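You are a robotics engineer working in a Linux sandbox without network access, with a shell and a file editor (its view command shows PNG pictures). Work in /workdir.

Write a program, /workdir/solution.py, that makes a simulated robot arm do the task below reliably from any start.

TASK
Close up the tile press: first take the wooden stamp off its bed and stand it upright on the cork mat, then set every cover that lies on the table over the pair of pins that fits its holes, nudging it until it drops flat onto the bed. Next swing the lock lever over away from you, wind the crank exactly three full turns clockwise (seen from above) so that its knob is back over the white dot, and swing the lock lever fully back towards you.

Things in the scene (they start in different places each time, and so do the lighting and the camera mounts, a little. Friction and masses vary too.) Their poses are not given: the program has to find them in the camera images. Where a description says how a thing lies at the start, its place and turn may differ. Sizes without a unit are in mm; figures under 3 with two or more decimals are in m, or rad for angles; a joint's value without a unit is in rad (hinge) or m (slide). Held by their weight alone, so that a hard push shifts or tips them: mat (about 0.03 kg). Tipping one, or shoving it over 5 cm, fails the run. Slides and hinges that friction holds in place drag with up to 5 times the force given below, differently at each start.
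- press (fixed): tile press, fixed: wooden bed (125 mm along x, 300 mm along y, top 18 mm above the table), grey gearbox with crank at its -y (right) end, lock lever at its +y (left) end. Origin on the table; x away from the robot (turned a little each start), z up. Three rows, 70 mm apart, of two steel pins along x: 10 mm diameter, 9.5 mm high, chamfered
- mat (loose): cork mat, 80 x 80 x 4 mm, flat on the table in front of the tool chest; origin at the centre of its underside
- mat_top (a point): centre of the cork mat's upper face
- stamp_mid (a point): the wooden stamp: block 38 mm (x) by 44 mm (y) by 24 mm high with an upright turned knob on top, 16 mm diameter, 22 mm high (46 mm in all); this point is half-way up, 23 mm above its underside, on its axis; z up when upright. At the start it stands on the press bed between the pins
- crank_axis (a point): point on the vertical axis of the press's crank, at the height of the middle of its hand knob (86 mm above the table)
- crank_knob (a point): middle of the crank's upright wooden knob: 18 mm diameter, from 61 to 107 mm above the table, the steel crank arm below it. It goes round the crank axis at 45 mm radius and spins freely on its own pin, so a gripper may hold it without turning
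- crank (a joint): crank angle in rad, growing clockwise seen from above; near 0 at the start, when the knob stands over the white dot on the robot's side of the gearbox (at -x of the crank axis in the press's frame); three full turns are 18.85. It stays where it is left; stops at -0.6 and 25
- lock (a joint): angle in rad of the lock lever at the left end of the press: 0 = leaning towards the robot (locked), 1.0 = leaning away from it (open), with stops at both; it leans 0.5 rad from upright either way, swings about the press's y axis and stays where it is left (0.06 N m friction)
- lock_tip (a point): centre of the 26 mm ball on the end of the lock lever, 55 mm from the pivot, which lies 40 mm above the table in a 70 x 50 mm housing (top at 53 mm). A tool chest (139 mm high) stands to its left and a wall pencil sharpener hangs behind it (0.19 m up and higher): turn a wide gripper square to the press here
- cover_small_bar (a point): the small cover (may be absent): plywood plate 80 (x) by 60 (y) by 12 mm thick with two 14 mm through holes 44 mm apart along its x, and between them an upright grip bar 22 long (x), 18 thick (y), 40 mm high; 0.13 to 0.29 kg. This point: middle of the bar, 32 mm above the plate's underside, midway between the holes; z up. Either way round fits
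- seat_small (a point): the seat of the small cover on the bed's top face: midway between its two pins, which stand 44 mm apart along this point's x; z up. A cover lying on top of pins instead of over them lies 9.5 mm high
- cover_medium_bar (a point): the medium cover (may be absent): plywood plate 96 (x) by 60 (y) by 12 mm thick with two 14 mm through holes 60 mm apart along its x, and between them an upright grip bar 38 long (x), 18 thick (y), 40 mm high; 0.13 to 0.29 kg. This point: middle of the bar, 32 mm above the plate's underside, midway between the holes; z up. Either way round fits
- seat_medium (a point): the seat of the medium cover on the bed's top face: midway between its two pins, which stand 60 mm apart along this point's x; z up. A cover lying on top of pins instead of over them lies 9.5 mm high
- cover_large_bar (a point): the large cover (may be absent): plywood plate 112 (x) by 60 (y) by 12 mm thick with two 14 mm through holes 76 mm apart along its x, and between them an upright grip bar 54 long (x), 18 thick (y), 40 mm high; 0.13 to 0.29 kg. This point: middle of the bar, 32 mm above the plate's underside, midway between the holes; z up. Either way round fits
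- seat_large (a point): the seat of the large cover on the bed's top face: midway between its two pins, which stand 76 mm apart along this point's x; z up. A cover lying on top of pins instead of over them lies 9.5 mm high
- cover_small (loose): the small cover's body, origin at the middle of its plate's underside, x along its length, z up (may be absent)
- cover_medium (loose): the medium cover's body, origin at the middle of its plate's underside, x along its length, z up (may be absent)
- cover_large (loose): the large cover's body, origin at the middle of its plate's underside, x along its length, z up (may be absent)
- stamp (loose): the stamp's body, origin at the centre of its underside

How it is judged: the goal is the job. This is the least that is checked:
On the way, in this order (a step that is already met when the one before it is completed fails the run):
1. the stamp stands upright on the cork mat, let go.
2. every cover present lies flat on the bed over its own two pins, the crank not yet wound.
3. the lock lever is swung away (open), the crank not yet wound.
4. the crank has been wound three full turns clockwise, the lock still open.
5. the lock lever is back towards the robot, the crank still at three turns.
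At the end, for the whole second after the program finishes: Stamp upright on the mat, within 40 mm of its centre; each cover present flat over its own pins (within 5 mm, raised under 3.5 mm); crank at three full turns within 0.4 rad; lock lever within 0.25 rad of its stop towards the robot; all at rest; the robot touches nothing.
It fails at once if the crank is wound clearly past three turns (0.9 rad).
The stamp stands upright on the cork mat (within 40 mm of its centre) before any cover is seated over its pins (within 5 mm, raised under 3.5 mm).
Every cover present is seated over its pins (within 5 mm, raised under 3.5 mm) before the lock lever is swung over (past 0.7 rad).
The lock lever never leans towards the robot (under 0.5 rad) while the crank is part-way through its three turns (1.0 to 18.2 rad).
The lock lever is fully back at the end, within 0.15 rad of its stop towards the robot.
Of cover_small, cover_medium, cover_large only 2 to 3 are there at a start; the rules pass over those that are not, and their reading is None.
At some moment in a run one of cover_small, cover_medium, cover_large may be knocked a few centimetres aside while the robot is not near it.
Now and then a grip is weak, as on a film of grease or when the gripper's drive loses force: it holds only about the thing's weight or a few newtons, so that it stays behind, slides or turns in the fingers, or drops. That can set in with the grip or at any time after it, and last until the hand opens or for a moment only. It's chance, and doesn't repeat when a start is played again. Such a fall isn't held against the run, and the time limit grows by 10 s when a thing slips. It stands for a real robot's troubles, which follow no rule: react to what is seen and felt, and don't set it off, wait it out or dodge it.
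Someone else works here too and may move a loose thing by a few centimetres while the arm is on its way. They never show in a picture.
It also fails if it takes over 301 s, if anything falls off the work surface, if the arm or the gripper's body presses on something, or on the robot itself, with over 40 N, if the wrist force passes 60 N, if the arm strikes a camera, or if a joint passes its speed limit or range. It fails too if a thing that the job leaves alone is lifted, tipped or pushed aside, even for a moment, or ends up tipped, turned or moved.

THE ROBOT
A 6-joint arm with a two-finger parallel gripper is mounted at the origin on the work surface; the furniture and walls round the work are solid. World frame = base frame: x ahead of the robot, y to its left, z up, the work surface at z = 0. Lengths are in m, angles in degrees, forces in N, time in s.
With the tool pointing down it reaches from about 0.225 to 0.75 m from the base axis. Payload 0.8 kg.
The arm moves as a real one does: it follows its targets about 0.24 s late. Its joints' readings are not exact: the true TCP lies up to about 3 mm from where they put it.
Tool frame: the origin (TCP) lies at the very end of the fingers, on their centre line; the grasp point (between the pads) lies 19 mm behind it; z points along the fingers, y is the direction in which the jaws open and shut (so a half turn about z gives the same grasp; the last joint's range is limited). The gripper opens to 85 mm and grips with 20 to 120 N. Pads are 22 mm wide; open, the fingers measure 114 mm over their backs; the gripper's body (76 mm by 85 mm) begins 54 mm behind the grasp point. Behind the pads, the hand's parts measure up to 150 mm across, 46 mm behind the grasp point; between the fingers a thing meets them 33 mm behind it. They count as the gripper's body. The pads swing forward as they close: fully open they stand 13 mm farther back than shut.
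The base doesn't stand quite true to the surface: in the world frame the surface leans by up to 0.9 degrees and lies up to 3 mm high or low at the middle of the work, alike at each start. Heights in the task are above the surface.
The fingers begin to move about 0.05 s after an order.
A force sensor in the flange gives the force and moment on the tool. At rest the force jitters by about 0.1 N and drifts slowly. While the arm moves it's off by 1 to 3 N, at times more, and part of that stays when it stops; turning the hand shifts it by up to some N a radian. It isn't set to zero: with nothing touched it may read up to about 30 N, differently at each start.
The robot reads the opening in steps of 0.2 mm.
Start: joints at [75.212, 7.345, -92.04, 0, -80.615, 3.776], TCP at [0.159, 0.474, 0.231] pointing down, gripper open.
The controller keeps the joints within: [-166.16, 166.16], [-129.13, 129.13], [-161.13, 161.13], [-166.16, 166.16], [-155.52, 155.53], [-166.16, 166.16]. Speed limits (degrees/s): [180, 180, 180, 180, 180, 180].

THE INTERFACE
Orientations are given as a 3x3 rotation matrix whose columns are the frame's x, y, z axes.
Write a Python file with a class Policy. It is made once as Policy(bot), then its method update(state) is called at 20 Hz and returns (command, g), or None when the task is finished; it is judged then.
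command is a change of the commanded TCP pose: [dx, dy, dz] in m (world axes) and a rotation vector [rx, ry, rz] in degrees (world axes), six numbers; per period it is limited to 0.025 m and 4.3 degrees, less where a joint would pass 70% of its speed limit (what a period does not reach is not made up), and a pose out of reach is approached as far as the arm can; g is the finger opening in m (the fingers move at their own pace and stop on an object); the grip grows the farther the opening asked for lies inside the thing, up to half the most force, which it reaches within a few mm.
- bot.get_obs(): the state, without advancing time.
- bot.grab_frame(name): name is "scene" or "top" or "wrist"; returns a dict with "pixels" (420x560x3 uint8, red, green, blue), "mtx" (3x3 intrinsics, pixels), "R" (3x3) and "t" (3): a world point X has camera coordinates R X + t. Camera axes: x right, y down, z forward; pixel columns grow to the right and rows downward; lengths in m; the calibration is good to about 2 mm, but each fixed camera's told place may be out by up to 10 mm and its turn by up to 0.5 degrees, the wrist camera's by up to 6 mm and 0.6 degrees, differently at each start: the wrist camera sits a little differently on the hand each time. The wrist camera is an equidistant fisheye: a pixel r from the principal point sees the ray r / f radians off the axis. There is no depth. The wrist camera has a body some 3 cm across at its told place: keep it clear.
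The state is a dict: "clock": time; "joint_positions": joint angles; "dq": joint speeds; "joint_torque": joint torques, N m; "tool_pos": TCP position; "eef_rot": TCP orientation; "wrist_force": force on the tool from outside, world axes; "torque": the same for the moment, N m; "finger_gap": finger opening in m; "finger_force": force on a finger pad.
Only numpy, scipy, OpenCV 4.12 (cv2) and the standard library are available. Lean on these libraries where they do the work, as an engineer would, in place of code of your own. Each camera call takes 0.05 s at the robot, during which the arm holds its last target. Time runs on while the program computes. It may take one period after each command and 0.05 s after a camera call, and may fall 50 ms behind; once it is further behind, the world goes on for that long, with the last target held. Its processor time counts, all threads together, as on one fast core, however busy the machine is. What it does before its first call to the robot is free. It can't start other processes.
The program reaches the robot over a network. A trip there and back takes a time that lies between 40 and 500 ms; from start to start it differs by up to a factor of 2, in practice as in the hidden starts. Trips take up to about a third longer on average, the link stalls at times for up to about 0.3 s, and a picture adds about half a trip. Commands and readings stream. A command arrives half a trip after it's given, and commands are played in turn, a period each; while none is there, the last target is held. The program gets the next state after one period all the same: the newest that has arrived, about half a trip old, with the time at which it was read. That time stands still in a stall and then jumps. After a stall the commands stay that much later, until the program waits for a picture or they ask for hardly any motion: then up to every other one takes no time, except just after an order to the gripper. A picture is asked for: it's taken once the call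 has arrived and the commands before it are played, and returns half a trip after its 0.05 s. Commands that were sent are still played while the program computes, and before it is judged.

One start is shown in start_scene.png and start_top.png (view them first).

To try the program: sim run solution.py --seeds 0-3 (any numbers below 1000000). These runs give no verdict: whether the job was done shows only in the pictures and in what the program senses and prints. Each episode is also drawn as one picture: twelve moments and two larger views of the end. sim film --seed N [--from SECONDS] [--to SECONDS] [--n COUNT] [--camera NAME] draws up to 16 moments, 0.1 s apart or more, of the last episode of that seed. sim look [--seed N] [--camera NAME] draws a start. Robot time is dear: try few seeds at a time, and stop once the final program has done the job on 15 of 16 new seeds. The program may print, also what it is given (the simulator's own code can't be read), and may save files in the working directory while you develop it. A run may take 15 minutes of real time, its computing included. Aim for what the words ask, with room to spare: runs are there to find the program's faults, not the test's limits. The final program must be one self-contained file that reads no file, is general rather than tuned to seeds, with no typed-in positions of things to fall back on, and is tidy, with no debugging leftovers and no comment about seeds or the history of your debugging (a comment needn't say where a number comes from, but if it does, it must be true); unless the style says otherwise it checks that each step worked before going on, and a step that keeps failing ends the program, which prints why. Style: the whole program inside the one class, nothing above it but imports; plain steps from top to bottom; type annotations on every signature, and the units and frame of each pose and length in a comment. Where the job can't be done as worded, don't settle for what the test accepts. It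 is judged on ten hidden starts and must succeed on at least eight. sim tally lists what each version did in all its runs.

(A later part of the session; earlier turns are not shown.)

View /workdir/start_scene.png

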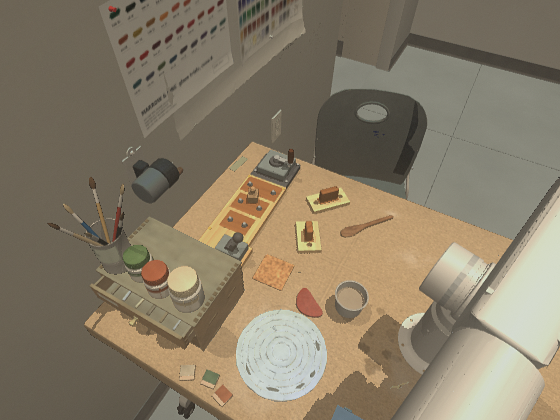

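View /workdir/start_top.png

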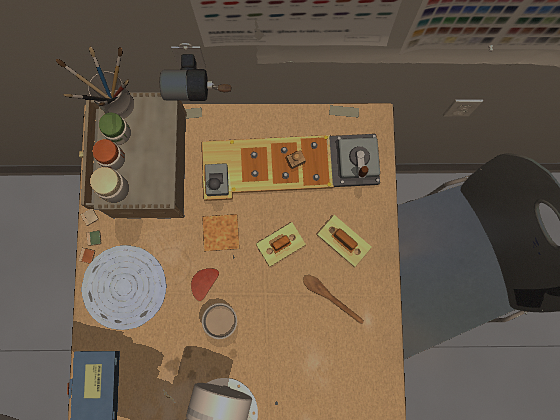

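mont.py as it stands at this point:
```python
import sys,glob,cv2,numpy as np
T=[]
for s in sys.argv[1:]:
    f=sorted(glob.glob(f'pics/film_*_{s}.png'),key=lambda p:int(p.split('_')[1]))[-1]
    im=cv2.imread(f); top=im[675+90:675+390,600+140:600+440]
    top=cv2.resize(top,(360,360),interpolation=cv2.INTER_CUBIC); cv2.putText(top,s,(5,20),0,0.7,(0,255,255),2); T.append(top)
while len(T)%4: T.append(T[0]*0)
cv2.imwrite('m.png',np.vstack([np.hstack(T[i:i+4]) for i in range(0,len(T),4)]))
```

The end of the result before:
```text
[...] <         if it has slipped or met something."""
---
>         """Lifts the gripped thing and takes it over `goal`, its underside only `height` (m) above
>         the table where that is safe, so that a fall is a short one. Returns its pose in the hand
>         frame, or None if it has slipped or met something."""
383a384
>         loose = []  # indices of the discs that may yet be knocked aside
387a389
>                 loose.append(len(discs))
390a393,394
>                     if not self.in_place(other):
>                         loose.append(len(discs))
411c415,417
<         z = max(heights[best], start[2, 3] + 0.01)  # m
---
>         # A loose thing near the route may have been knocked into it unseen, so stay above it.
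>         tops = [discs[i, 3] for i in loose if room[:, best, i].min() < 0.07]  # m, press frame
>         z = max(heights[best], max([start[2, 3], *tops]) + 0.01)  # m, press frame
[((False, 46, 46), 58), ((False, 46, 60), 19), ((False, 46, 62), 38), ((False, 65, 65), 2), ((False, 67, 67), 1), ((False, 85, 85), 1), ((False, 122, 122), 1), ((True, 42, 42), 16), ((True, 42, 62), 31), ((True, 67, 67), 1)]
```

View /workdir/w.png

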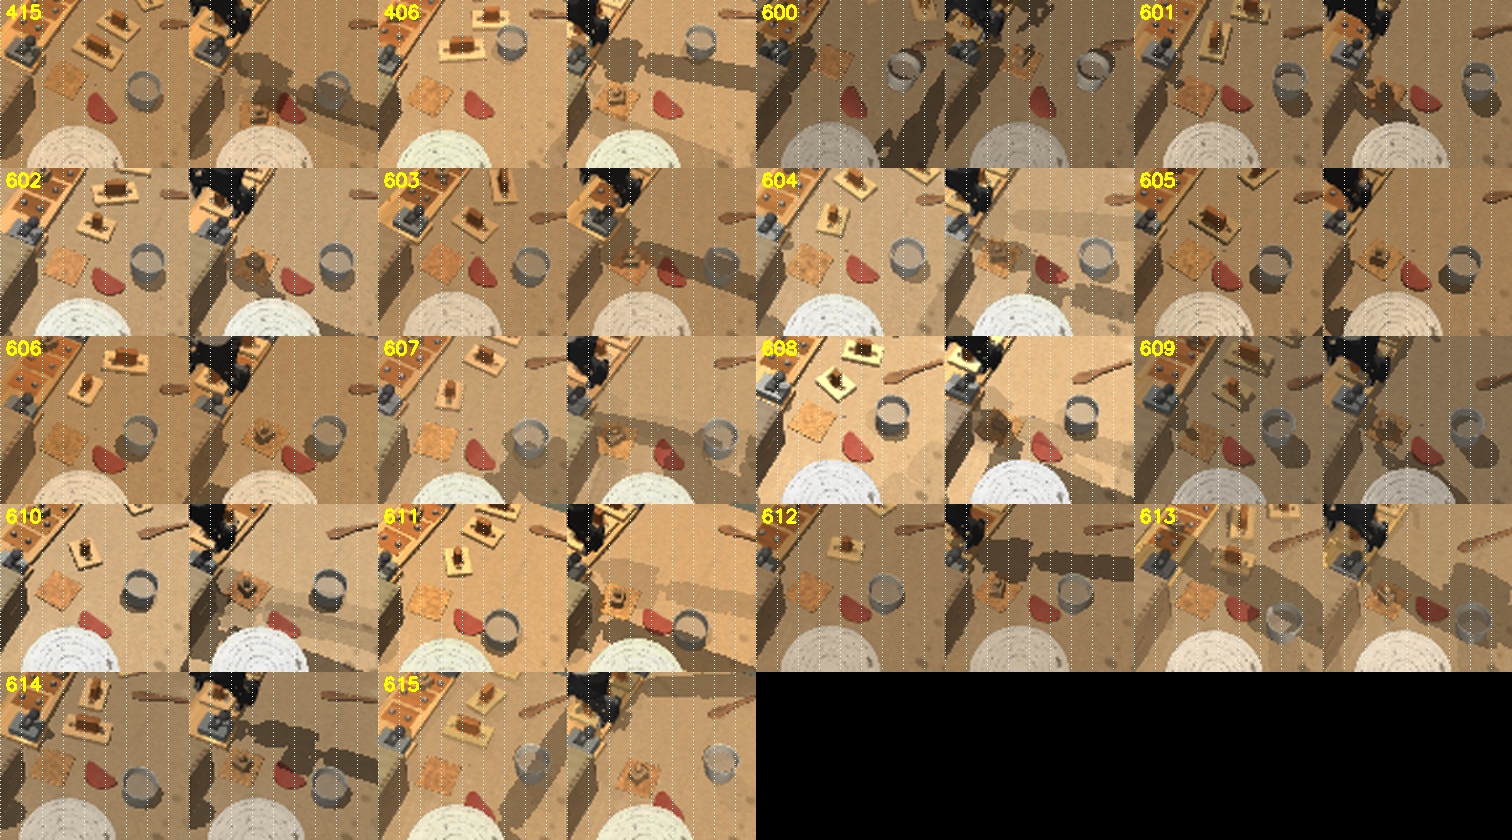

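```bash
cd /workdir && awk 'length>110' solution.py; md5sum solution.py; sim run solution.py --seeds 415 | grep -v drawn; sim film --seed 415 --from 24 --to 46 --n 12 --camera wrist; cp $(ls -t pics/part_*415.png | head -1) w.png; sim tally | tail -1
```

View /workdir/w.png

```text
c03ef5cd15105767f82041c20029a093  solution.py
seed 415: ran (207.21 s, 6.1 s of it while the program computed)
  peaks (forces smoothed over 0.04 s; joint_speed as a share of its limit): {'wrist_N': 25.78, 'joint_speed': 0.47}; upsets: ['cover_large knocked at 24.3 s']
  printed:
       0.0 s  found the press, the stamp, the mat and the covers ['large', 'medium', 'small']
      17.8 s  calibrated on 36 pin sightings, 0.14 px off
      42.4 s  stamp: in place
      52.1 s  large: the grip is weak (18 N), taking a new one
      54.6 s  large: slipped out of the fingers
      80.7 s  large: in place
     105.3 s  medium: in place
     132.3 s  small: in place
     133.9 s  medium: in place
     135.5 s  large: in place
     138.8 s  stamp: in place
     141.1 s  the lock lever leans -0.47 rad
     153.8 s  the lock lever leans +0.51 rad
     156.3 s  the crank stands at -0.02 rad
     189.3 s  the crank stands at 18.84 rad
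     191.9 s  the lock lever leans +0.51 rad
     205.5 s  the lock lever leans -0.50 rad
     205.5 s  the press is closed up
1 run
picture: /workdir/pics/part_10_415.png
version 19, solution.py as it stands: 1 runs, on seeds 415; peak wrist force 26 N, highest fall 0 mm, largest shift of a thing to be left alone 0 mm
```

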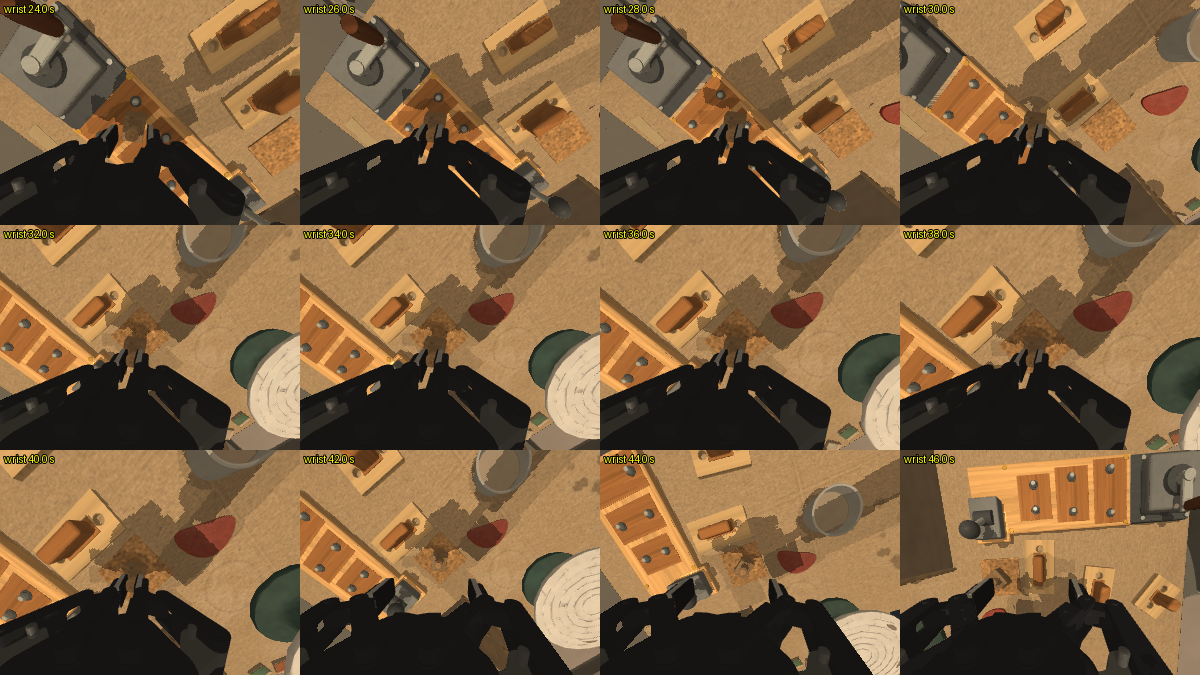

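```bash
cd /workdir && for b in 700-703 704-707; do sim run solution.py --seeds $b > log$b.txt 2>&1; grep -v "in place\|drawn\|printed\|calibrated" log$b.txt; done; sim tally | tail -1
```

```text
seed 700: ran (227.57 s, 5.9 s of it while the program computed)
  peaks (forces smoothed over 0.04 s; joint_speed as a share of its limit): {'wrist_N': 22.45, 'joint_speed': 0.47}; upsets: ['mat was moved 31 mm at 4.2 s', 'cover_large knocked at 38.0 s']
       0.0 s  found the press, the stamp, the mat and the covers ['small', 'large', 'medium']
      25.6 s  stamp: is slipping or has met something (grip 23 N), setting it down
      62.9 s  small: is slipping or has met something (grip 19 N), setting it down
      91.2 s  large: lies close to something tall, gripping its bar by the ends
     123.3 s  medium: is slipping or has met something (grip 11 N), setting it down
     160.6 s  the lock lever leans -0.41 rad
     173.4 s  the lock lever leans +0.52 rad
     175.9 s  the crank stands at 0.09 rad
     209.2 s  the crank stands at 18.87 rad
     211.8 s  the lock lever leans +0.52 rad
     225.8 s  the lock lever leans -0.49 rad
     225.8 s  the press is closed up
seed 701: ran (162.63 s, 3.82 s of it while the program computed)
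  peaks (forces smoothed over 0.04 s; joint_speed as a share of its limit): {'wrist_N': 25.7, 'joint_speed': 0.45}; upsets: ['mat was moved 23 mm at 3.9 s', 'cover_medium knocked at 37.6 s']
       0.0 s  found the press, the stamp, the mat and the covers ['medium', 'small']
      96.9 s  the lock lever leans -0.39 rad
     109.3 s  the lock lever leans +0.52 rad
     111.8 s  the crank stands at 0.10 rad
     144.7 s  the crank stands at 18.83 rad
     147.2 s  the lock lever leans +0.52 rad
     160.9 s  the lock lever leans -0.49 rad
     160.9 s  the press is closed up
seed 702: ran (212.74 s, 4.46 s of it while the program computed)
  peaks (forces smoothed over 0.04 s; joint_speed as a share of its limit): {'wrist_N': 21.91, 'joint_speed': 0.54}; upsets: ['cover_large knocked at 60.3 s']
       0.0 s  found the press, the stamp, the mat and the covers ['medium', 'large', 'small']
     132.1 s  the lock lever leans -0.47 rad
     140.4 s  the lock lever leans -0.35 rad
     152.4 s  the lock lever leans +0.52 rad
     154.8 s  the crank stands at 0.05 rad
     187.3 s  the crank stands at 18.89 rad
     189.8 s  the lock lever leans +0.52 rad
     199.9 s  the lock lever leans -0.15 rad
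     211.1 s  the lock lever leans -0.49 rad
     211.1 s  the press is closed up
seed 703: ran (163.25 s, 3.46 s of it while the program computed)
  peaks (forces smoothed over 0.04 s; joint_speed as a share of its limit): {'wrist_N': 23.5, 'joint_speed': 0.54}
       0.0 s  found the press, the stamp, the mat and the covers ['small', 'medium']
      97.8 s  the lock lever leans -0.47 rad
     110.2 s  the lock lever leans +0.51 rad
     112.6 s  the crank stands at 0.02 rad
     145.3 s  the crank stands at 18.82 rad
     147.9 s  the lock lever leans +0.51 rad
     161.6 s  the lock lever leans -0.50 rad
     161.6 s  the press is closed up
4 run
seed 704: ran (166.27 s, 4.19 s of it while the program computed)
  peaks (forces smoothed over 0.04 s; joint_speed as a share of its limit): {'wrist_N': 21.05, 'joint_speed': 0.46}; upsets: ['mat was moved 15 mm at 4.6 s', 'cover_small knocked at 69.1 s']
       0.0 s  found the press, the stamp, the mat and the covers ['small', 'large']
      75.6 s  large: the grip is weak (16 N), taking a new one
     100.9 s  the lock lever leans -0.46 rad
     113.5 s  the lock lever leans +0.52 rad
     115.9 s  the crank stands at 0.03 rad
     148.6 s  the crank stands at 18.85 rad
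     151.0 s  the lock lever leans +0.51 rad
     164.6 s  the lock lever leans -0.50 rad
     164.6 s  the press is closed up
seed 705: ran (186.27 s, 4.86 s of it while the program computed)
  peaks (forces smoothed over 0.04 s; joint_speed as a share of its limit): {'wrist_N': 22.69, 'joint_speed': 0.49}; upsets: ['mat was moved 32 mm at 4.2 s', 'cover_small knocked at 53.1 s']
       0.0 s  found the press, the stamp, the mat and the covers ['medium', 'small']
      80.1 s  small: is slipping or has met something (grip 63 N), setting it down
     120.7 s  the lock lever leans -0.42 rad
     133.1 s  the lock lever leans +0.51 rad
     135.5 s  the crank stands at -0.03 rad
     168.5 s  the crank stands at 18.85 rad
     171.0 s  the lock lever leans +0.51 rad
     184.6 s  the lock lever leans -0.50 rad
     184.6 s  the press is closed up
seed 706: ran (161.41 s, 3.73 s of it while the program computed)
  peaks (forces smoothed over 0.04 s; joint_speed as a share of its limit): {'wrist_N': 22.7, 'joint_speed': 0.54}; upsets: ['cover_medium knocked at 20.3 s']
       0.0 s  found the press, the stamp, the mat and the covers ['small', 'medium']
      96.4 s  the lock lever leans -0.42 rad
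     108.4 s  the lock lever leans +0.51 rad
     110.8 s  the crank stands at -0.08 rad
     143.7 s  the crank stands at 18.87 rad
     146.2 s  the lock lever leans +0.51 rad
     159.8 s  the lock lever leans -0.50 rad
     159.8 s  the press is closed up
seed 707: ran (212.85 s, 5.78 s of it while the program computed)
  peaks (forces smoothed over 0.04 s; joint_speed as a share of its limit): {'wrist_N': 22.12, 'joint_speed': 0.44}; upsets: ['cover_large knocked at 25.5 s']
       0.0 s  found the press, the stamp, the mat and the covers ['small', 'large', 'medium']
      27.6 s  stamp: is slipping or has met something (grip 59 N), setting it down
     146.6 s  the lock lever leans -0.46 rad
     159.3 s  the lock lever leans +0.51 rad
     161.8 s  the crank stands at -0.05 rad
     194.7 s  the crank stands at 18.84 rad
     197.3 s  the lock lever leans +0.51 rad
     211.1 s  the lock lever leans -0.49 rad
     211.1 s  the press is closed up
4 run
version 19, solution.py as it stands: 9 runs, on seeds 415,700-707; peak wrist force 26 N, highest fall 0 mm, largest shift of a thing to be left alone 9 mm
```

```bash
cd /workdir && cat > diffchk.py <<'E'
import glob,cv2,sys,numpy as np
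T=[]
for s in sys.argv[1:]:
    f=cv2.imread(sorted(glob.glob(f'pics/film_*_{s}.png'),key=lambda p:int(p.split('_')[1]))[-1])
    def g(x):
        l=np.log(x.astype(np.float32)+1); r=l[...,2]-l[...,0]; return np.clip(128+220*(r-np.median(r[110:170,140:230])),0,255).astype(np.uint8)
    a=g(f[:225,:300]); e=g(f[450:675,900:1200])
    o=cv2.resize(np.dstack([a,a,e])[85:200,110:235],None,fx=3,fy=3,interpolation=cv2.INTER_CUBIC)
    cv2.putText(o,s,(5,18),0,.6,(0,255,255),2); T.append(o)
while len(T)%4: T.append(T[0]*0)
cv2.imwrite('w.png',np.vstack([np.hstack(T[i:i+4]) for i in range(0,len(T),4)]))
E
python3 diffchk.py $(seq 700 707); python3 mont.py $(seq 700 707)
```

View /workdir/w.png

View /workdir/m.png

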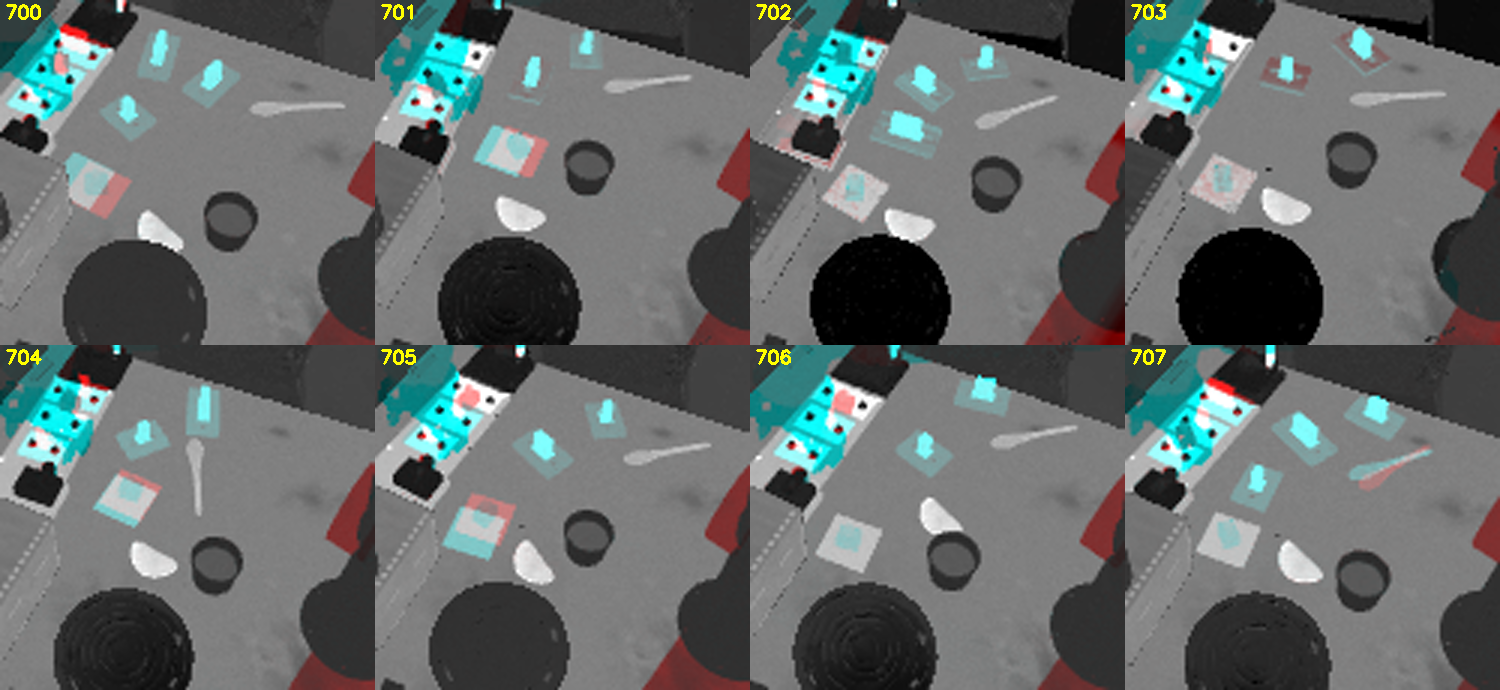

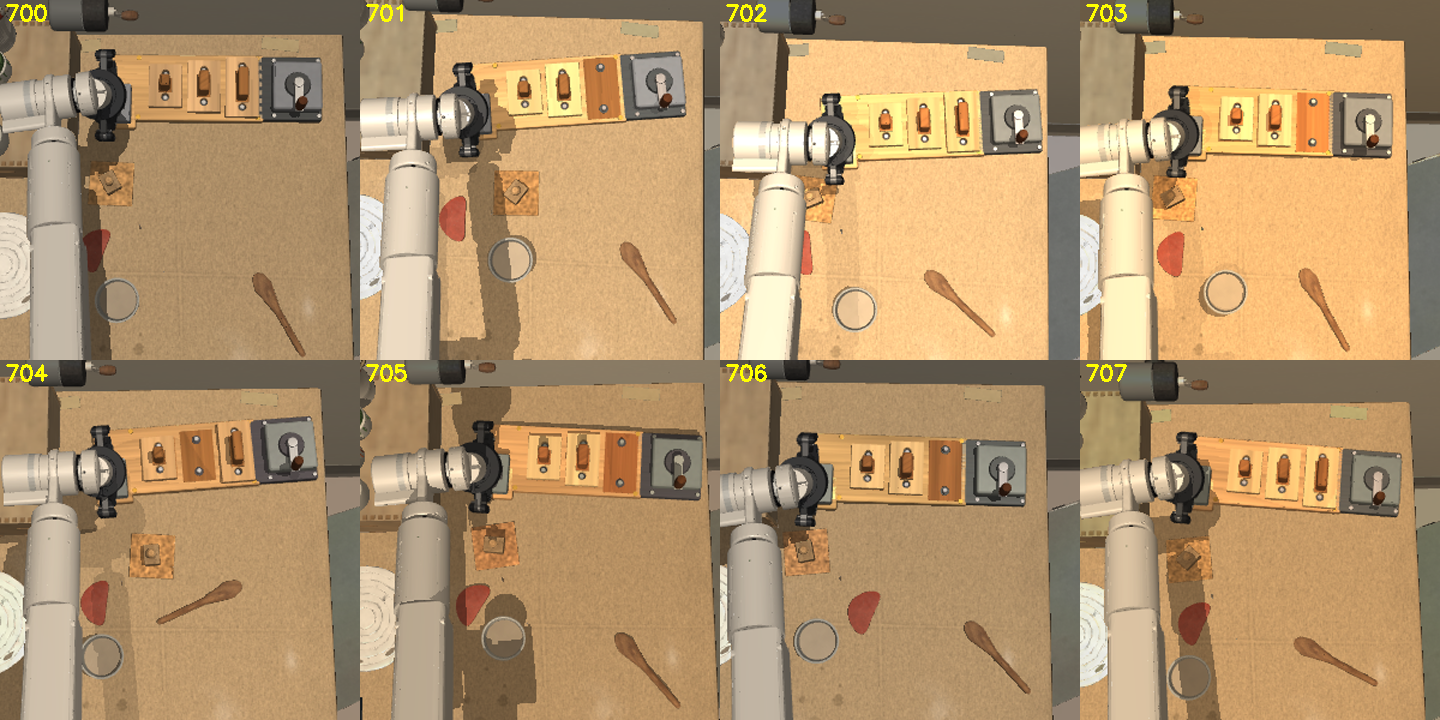

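```bash
cd /workdir && sim film --seed 707 --from 25.2 --to 26.3 --n 4 --camera scene; cp $(ls -t pics/part_*707.png | head -1) a.png;  sim film --seed 707 --from 26.3 --to 140 --n 4 --camera scene; cp $(ls -t pics/part_*707.png | head -1) b.png; python3 - <<'E'
import cv2,numpy as np
R=[]
for f in 'ab':
    im=cv2.imread(f+'.png'); print(im.shape); w=im.shape[1]//4 if im.shape[1]>2*im.shape[0] else im.shape[1]//2; h=w*3//4
    t=[im[y:y+h,x:x+w] for y in range(0,im.shape[0]-h+1,h) for x in range(0,im.shape[1],w)][:4]
    R.append(np.hstack([np.vstack([cv2.resize(k[:h//12,:w//3],(380,70)),cv2.resize(k[int(h*.36):int(h*.72),int(w*.42):int(w*.78)],(380,285),interpolation=cv2.INTER_CUBIC)]) for k in t]))
cv2.imwrite('w.png',np.vstack(R))
E
```

View /workdir/w.png

```text
picture: /workdir/pics/part_11_707.png
picture: /workdir/pics/part_12_707.png
(900, 1200, 3)
(900, 1200, 3)
```

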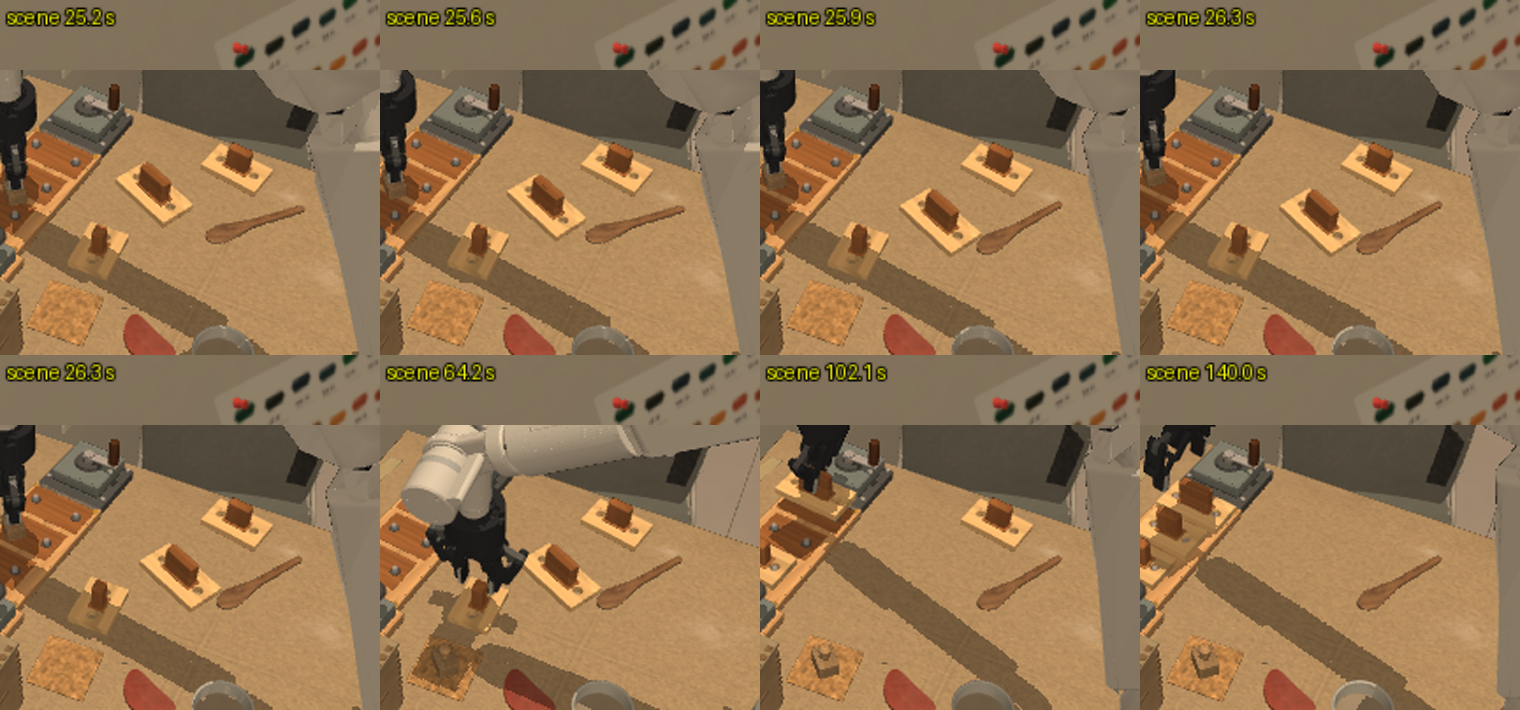

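```bash
cd /workdir && for b in 708-711 712-715; do sim run solution.py --seeds $b > log$b.txt 2>&1; grep -v "in place\|drawn\|printed\|calibrated" log$b.txt; done; sim tally | tail -1; md5sum solution.py; python3 diffchk.py $(seq 708 715); python3 mont.py $(seq 708 715); python3 - <<'E'
import glob,cv2,numpy as np
T=[]
for s in range(700,716):
    im=cv2.imread(glob.glob(f'pics/film_*_{s}.png')[0])[675:675+340,170:530].copy(); cv2.putText(im,str(s),(290,25),0,0.8,(0,255,255),2); T.append(im)
cv2.imwrite('a.png',np.vstack([np.hstack(T[i:i+4]) for i in range(0,16,4)]))
E
grep -h upsets log7*.txt | grep -c knocked; grep -h upsets log7*.txt | grep -c "mat was"
```

View /workdir/m.png

View /workdir/w.png

View /workdir/a.png

```text
seed 708: ran (192.16 s, 5.84 s of it while the program computed)
  peaks (forces smoothed over 0.04 s; joint_speed as a share of its limit): {'wrist_N': 22.48, 'joint_speed': 0.49}; upsets: ['cover_small knocked at 31.4 s']
       0.0 s  found the press, the stamp, the mat and the covers ['medium', 'small', 'large']
     127.7 s  the lock lever leans -0.42 rad
     139.5 s  the lock lever leans +0.52 rad
     141.8 s  the crank stands at -0.05 rad
     174.7 s  the crank stands at 18.88 rad
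     177.2 s  the lock lever leans +0.52 rad
     190.6 s  the lock lever leans -0.49 rad
     190.6 s  the press is closed up
seed 709: ran (164.1 s, 4.12 s of it while the program computed)
  peaks (forces smoothed over 0.04 s; joint_speed as a share of its limit): {'wrist_N': 23.59, 'joint_speed': 0.52}; upsets: ['mat was moved 29 mm at 7.8 s', 'cover_large knocked at 67.7 s']
       0.0 s  found the press, the stamp, the mat and the covers ['large', 'medium']
      98.6 s  the lock lever leans -0.44 rad
     110.8 s  the lock lever leans +0.51 rad
     113.2 s  the crank stands at -0.11 rad
     146.1 s  the crank stands at 18.87 rad
     148.7 s  the lock lever leans +0.51 rad
     162.4 s  the lock lever leans -0.50 rad
     162.4 s  the press is closed up
seed 710: ran (192.78 s, 4.08 s of it while the program computed)
  peaks (forces smoothed over 0.04 s; joint_speed as a share of its limit): {'wrist_N': 22.25, 'joint_speed': 0.46}; upsets: ['cover_large knocked at 41.3 s']
       0.0 s  found the press, the stamp, the mat and the covers ['medium', 'large', 'small']
      23.9 s  stamp: the grip is weak (11 N), taking a new one
      98.8 s  small: the grip is weak (14 N), taking a new one
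     127.1 s  the lock lever leans -0.47 rad
     139.5 s  the lock lever leans +0.51 rad
     141.9 s  the crank stands at -0.11 rad
     174.9 s  the crank stands at 18.86 rad
     177.4 s  the lock lever leans +0.51 rad
     191.1 s  the lock lever leans -0.49 rad
     191.1 s  the press is closed up
seed 711: ran (200.52 s, 4.76 s of it while the program computed)
  peaks (forces smoothed over 0.04 s; joint_speed as a share of its limit): {'wrist_N': 23.58, 'joint_speed': 0.51}; upsets: ['mat was moved 17 mm at 3.8 s']
       0.0 s  found the press, the stamp, the mat and the covers ['small', 'medium']
      25.8 s  stamp: is slipping or has met something (grip 58 N), setting it down
      67.5 s  small: is slipping or has met something (grip 24 N), setting it down
     134.1 s  the lock lever leans -0.48 rad
     146.7 s  the lock lever leans +0.51 rad
     149.3 s  the crank stands at -0.03 rad
     182.3 s  the crank stands at 18.88 rad
     184.9 s  the lock lever leans +0.51 rad
     198.8 s  the lock lever leans -0.49 rad
     198.8 s  the press is closed up
4 run
seed 712: ran (176.11 s, 4.44 s of it while the program computed)
  peaks (forces smoothed over 0.04 s; joint_speed as a share of its limit): {'wrist_N': 22.24, 'joint_speed': 0.5}; upsets: ['mat was moved 18 mm at 32.9 s']
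       0.0 s  found the press, the stamp, the mat and the covers ['small', 'medium']
     109.3 s  the lock lever leans -0.39 rad
     121.9 s  the lock lever leans +0.52 rad
     124.5 s  the crank stands at -0.06 rad
     157.6 s  the crank stands at 18.84 rad
     160.2 s  the lock lever leans +0.51 rad
     174.4 s  the lock lever leans -0.49 rad
     174.4 s  the press is closed up
seed 713: ran (177.23 s, 4.15 s of it while the program computed)
  peaks (forces smoothed over 0.04 s; joint_speed as a share of its limit): {'wrist_N': 23.54, 'joint_speed': 0.47}; upsets: ['mat was moved 25 mm at 5.3 s']
       0.0 s  found the press, the stamp, the mat and the covers ['medium', 'small']
     103.1 s  the lock lever leans -0.41 rad
     115.5 s  the lock lever leans +0.51 rad
     118.0 s  the crank stands at -0.01 rad
     151.0 s  the crank stands at 18.84 rad
     153.6 s  the lock lever leans +0.51 rad
     163.9 s  the lock lever leans -0.15 rad
     175.5 s  the lock lever leans -0.50 rad
     175.5 s  the press is closed up
seed 714: ran (199.58 s, 5.5 s of it while the program computed)
  peaks (forces smoothed over 0.04 s; joint_speed as a share of its limit): {'wrist_N': 28.42, 'joint_speed': 0.5}
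       0.0 s  found the press, the stamp, the mat and the covers ['large', 'small', 'medium']
     133.3 s  the lock lever leans -0.41 rad
     146.0 s  the lock lever leans +0.51 rad
     148.4 s  the crank stands at -0.03 rad
     181.6 s  the crank stands at 18.85 rad
     184.2 s  the lock lever leans +0.51 rad
     197.9 s  the lock lever leans -0.49 rad
     197.9 s  the press is closed up
seed 715: ran (208.46 s, 6.38 s of it while the program computed)
  peaks (forces smoothed over 0.04 s; joint_speed as a share of its limit): {'wrist_N': 23.83, 'joint_speed': 0.49}; upsets: ['mat was moved 33 mm at 41.9 s']
       0.0 s  found the press, the stamp, the mat and the covers ['small', 'large', 'medium']
      26.9 s  stamp: is slipping or has met something (grip 59 N), setting it down
     142.0 s  the lock lever leans -0.48 rad
     154.6 s  the lock lever leans +0.51 rad
     157.1 s  the crank stands at -0.11 rad
     190.3 s  the crank stands at 18.87 rad
     192.9 s  the lock lever leans +0.51 rad
     206.8 s  the lock lever leans -0.50 rad
     206.8 s  the press is closed up
4 run
version 19, solution.py as it stands: 17 runs, on seeds 415,700-715; peak wrist force 28 N, highest fall 2 mm, largest shift of a thing to be left alone 9 mm
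c03ef5cd15105767f82041c20029a093  solution.py
10
9
```

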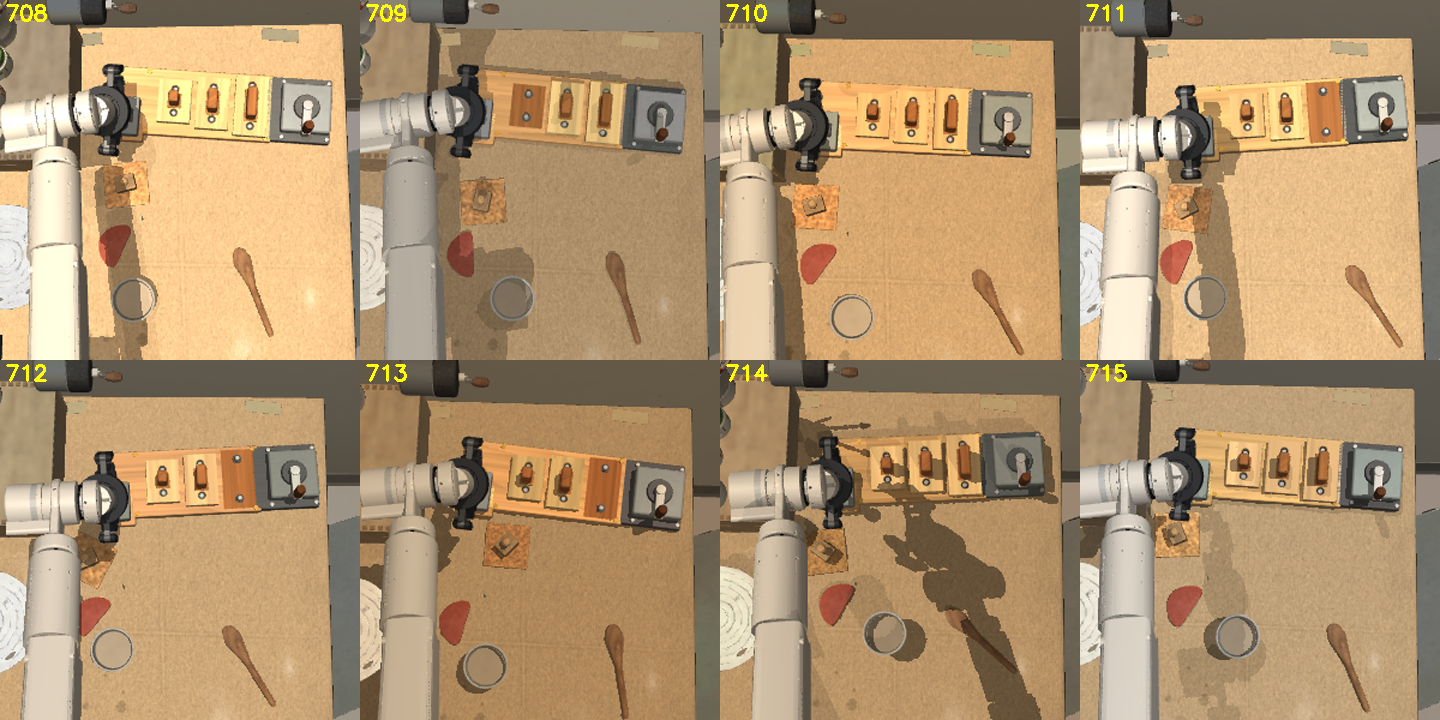

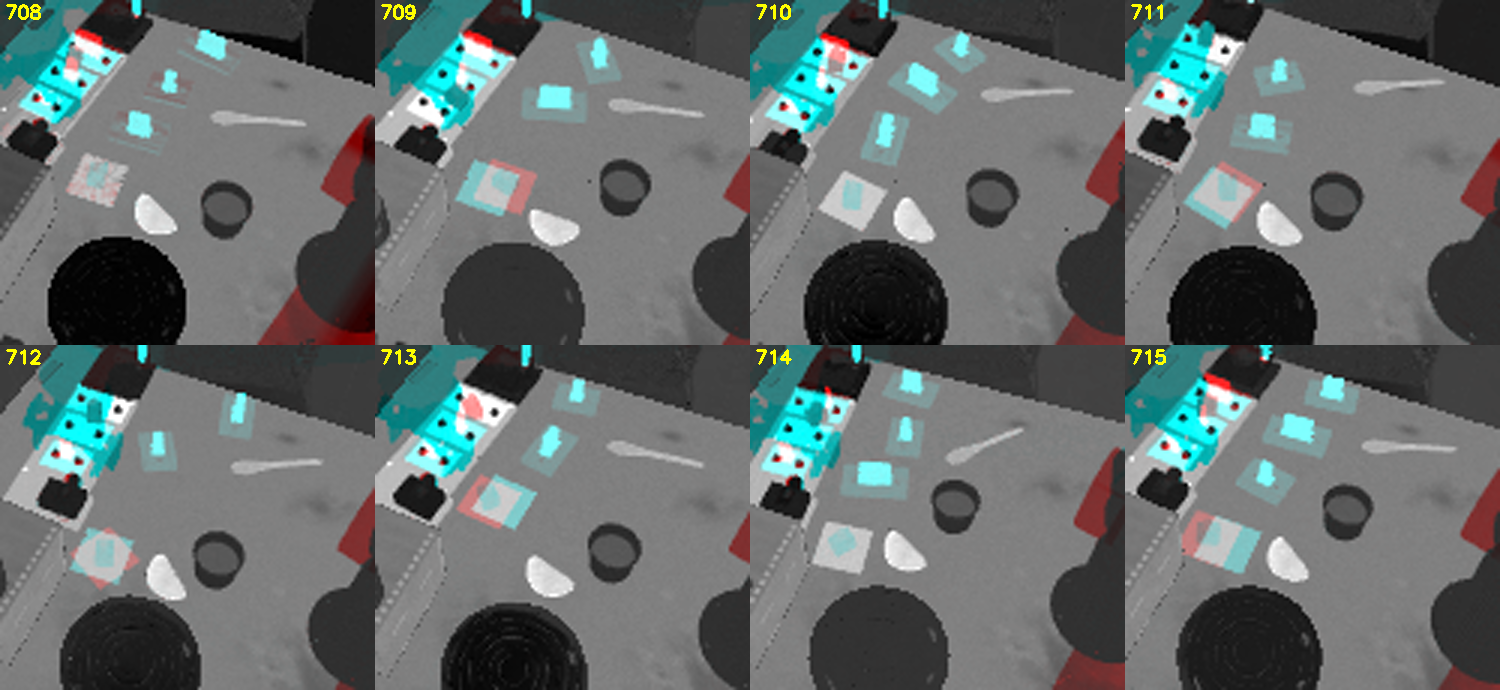

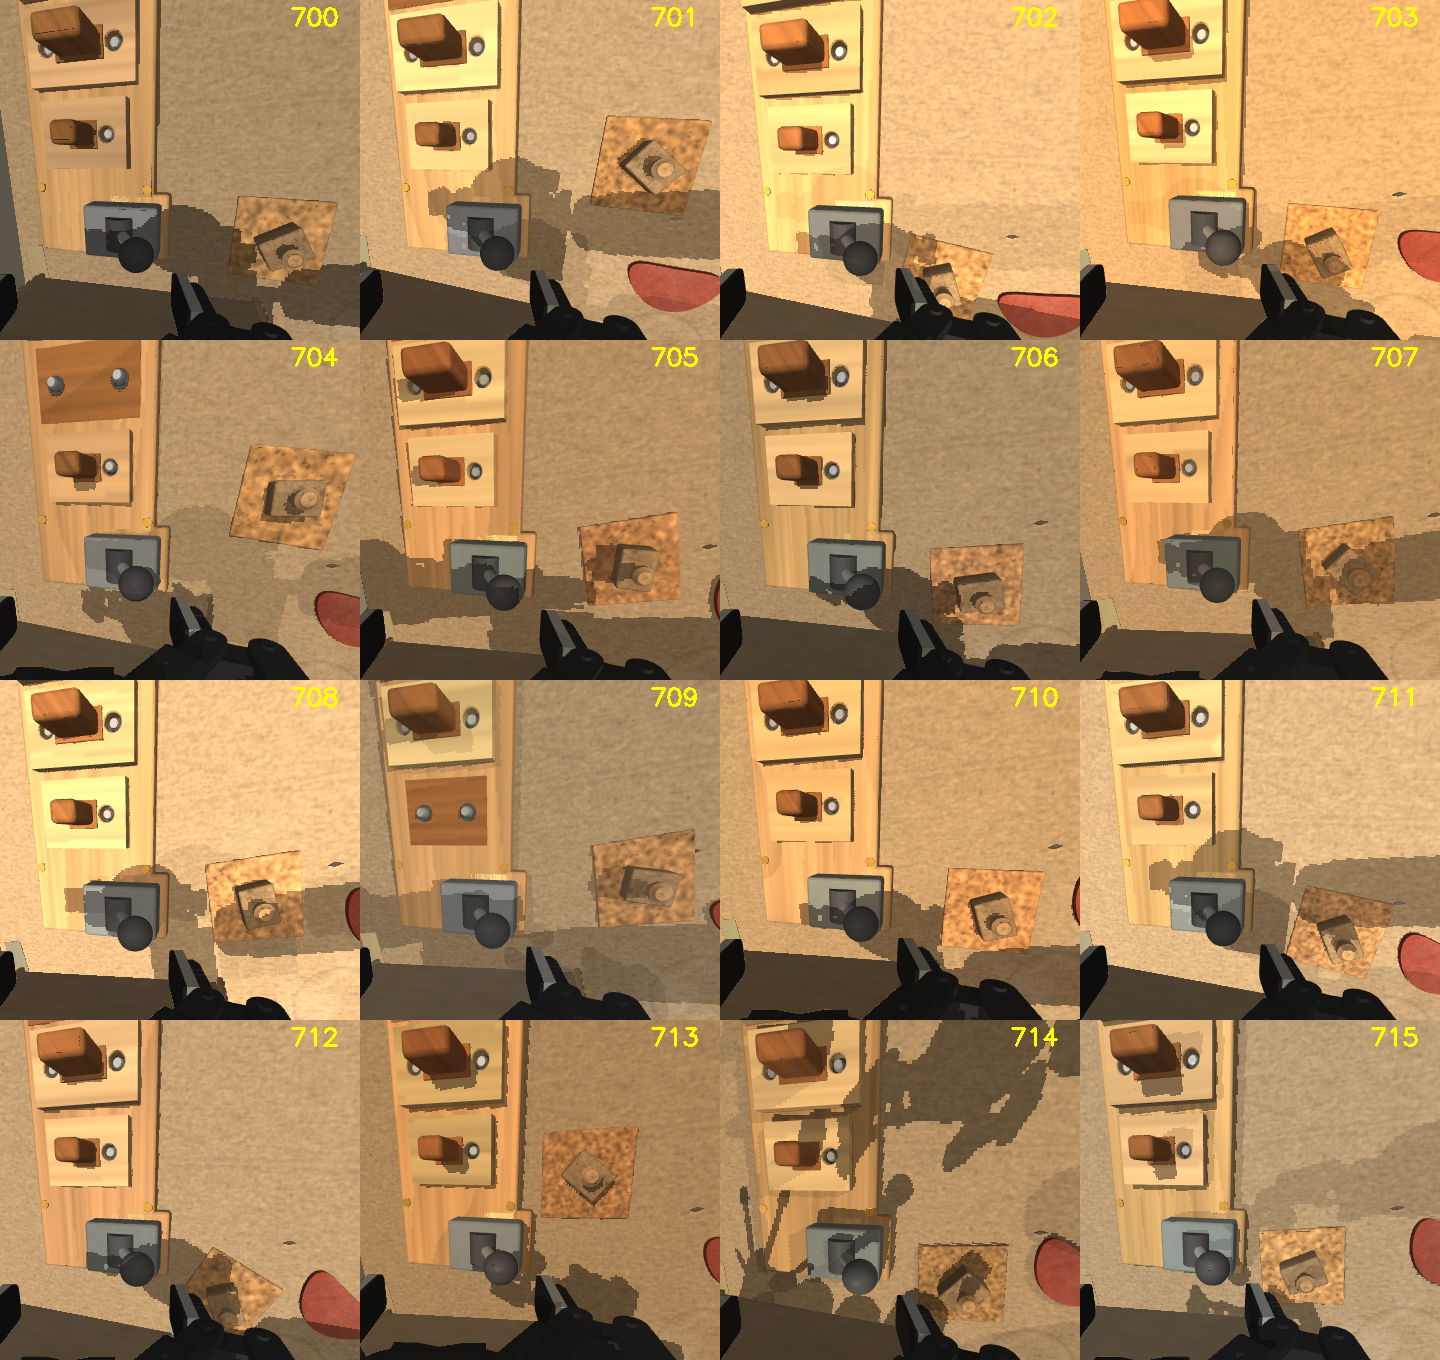

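```bash
cd /workdir && grep -A8 "seed 712: ran" log712-715.txt; sim film --seed 712 --from 31 --to 53.5 --n 16 --camera wrist; cp $(ls -t pics/part_*712.png | head -1) w.png
```

View /workdir/w.png

```text
seed 712: ran (176.11 s, 4.44 s of it while the program computed)
  peaks (forces smoothed over 0.04 s; joint_speed as a share of its limit): {'wrist_N': 22.24, 'joint_speed': 0.5}; upsets: ['mat was moved 18 mm at 32.9 s']
  printed:
       0.0 s  found the press, the stamp, the mat and the covers ['small', 'medium']
      18.2 s  calibrated on 36 pin sightings, 0.11 px off
      49.0 s  stamp: in place
      75.1 s  small: in place
     101.9 s  medium: in place
     103.5 s  small: in place
picture: /workdir/pics/part_13_712.png
```

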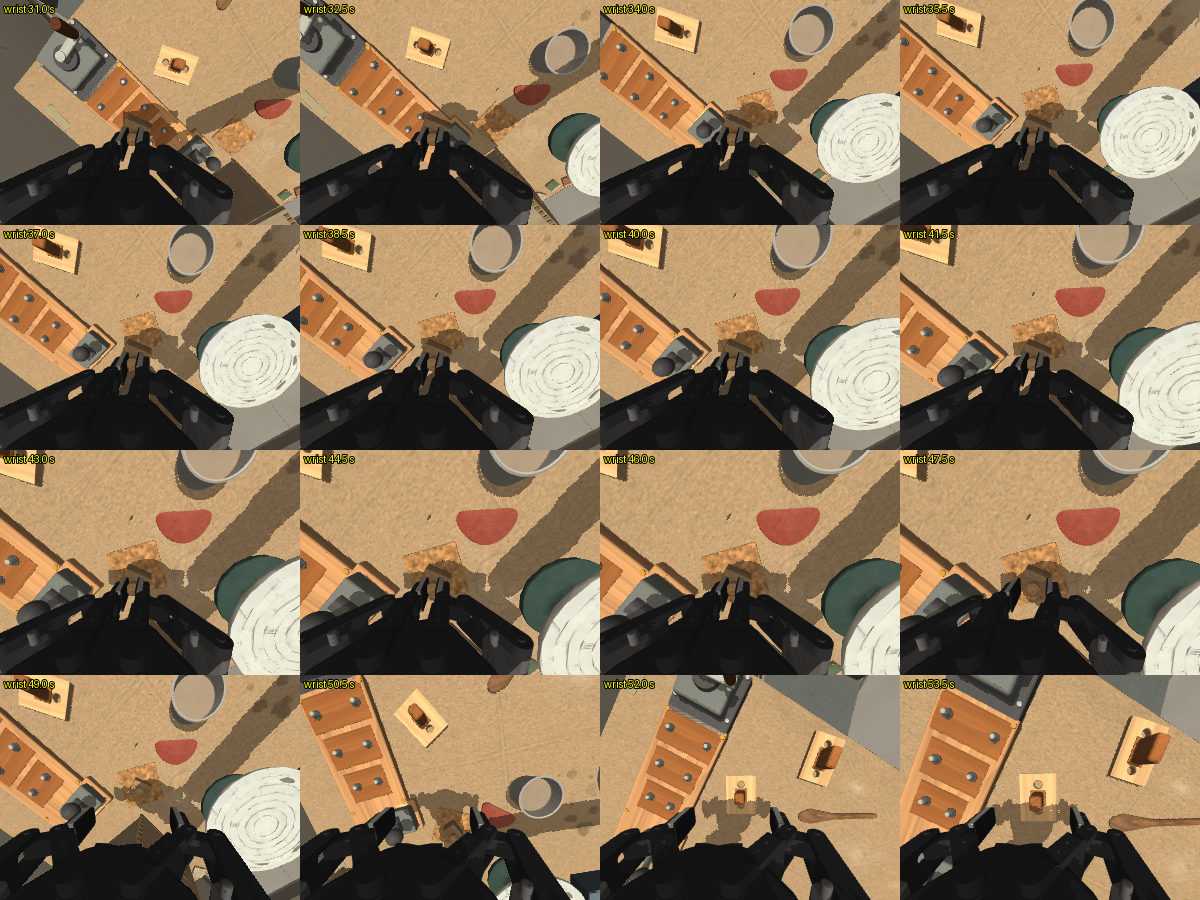

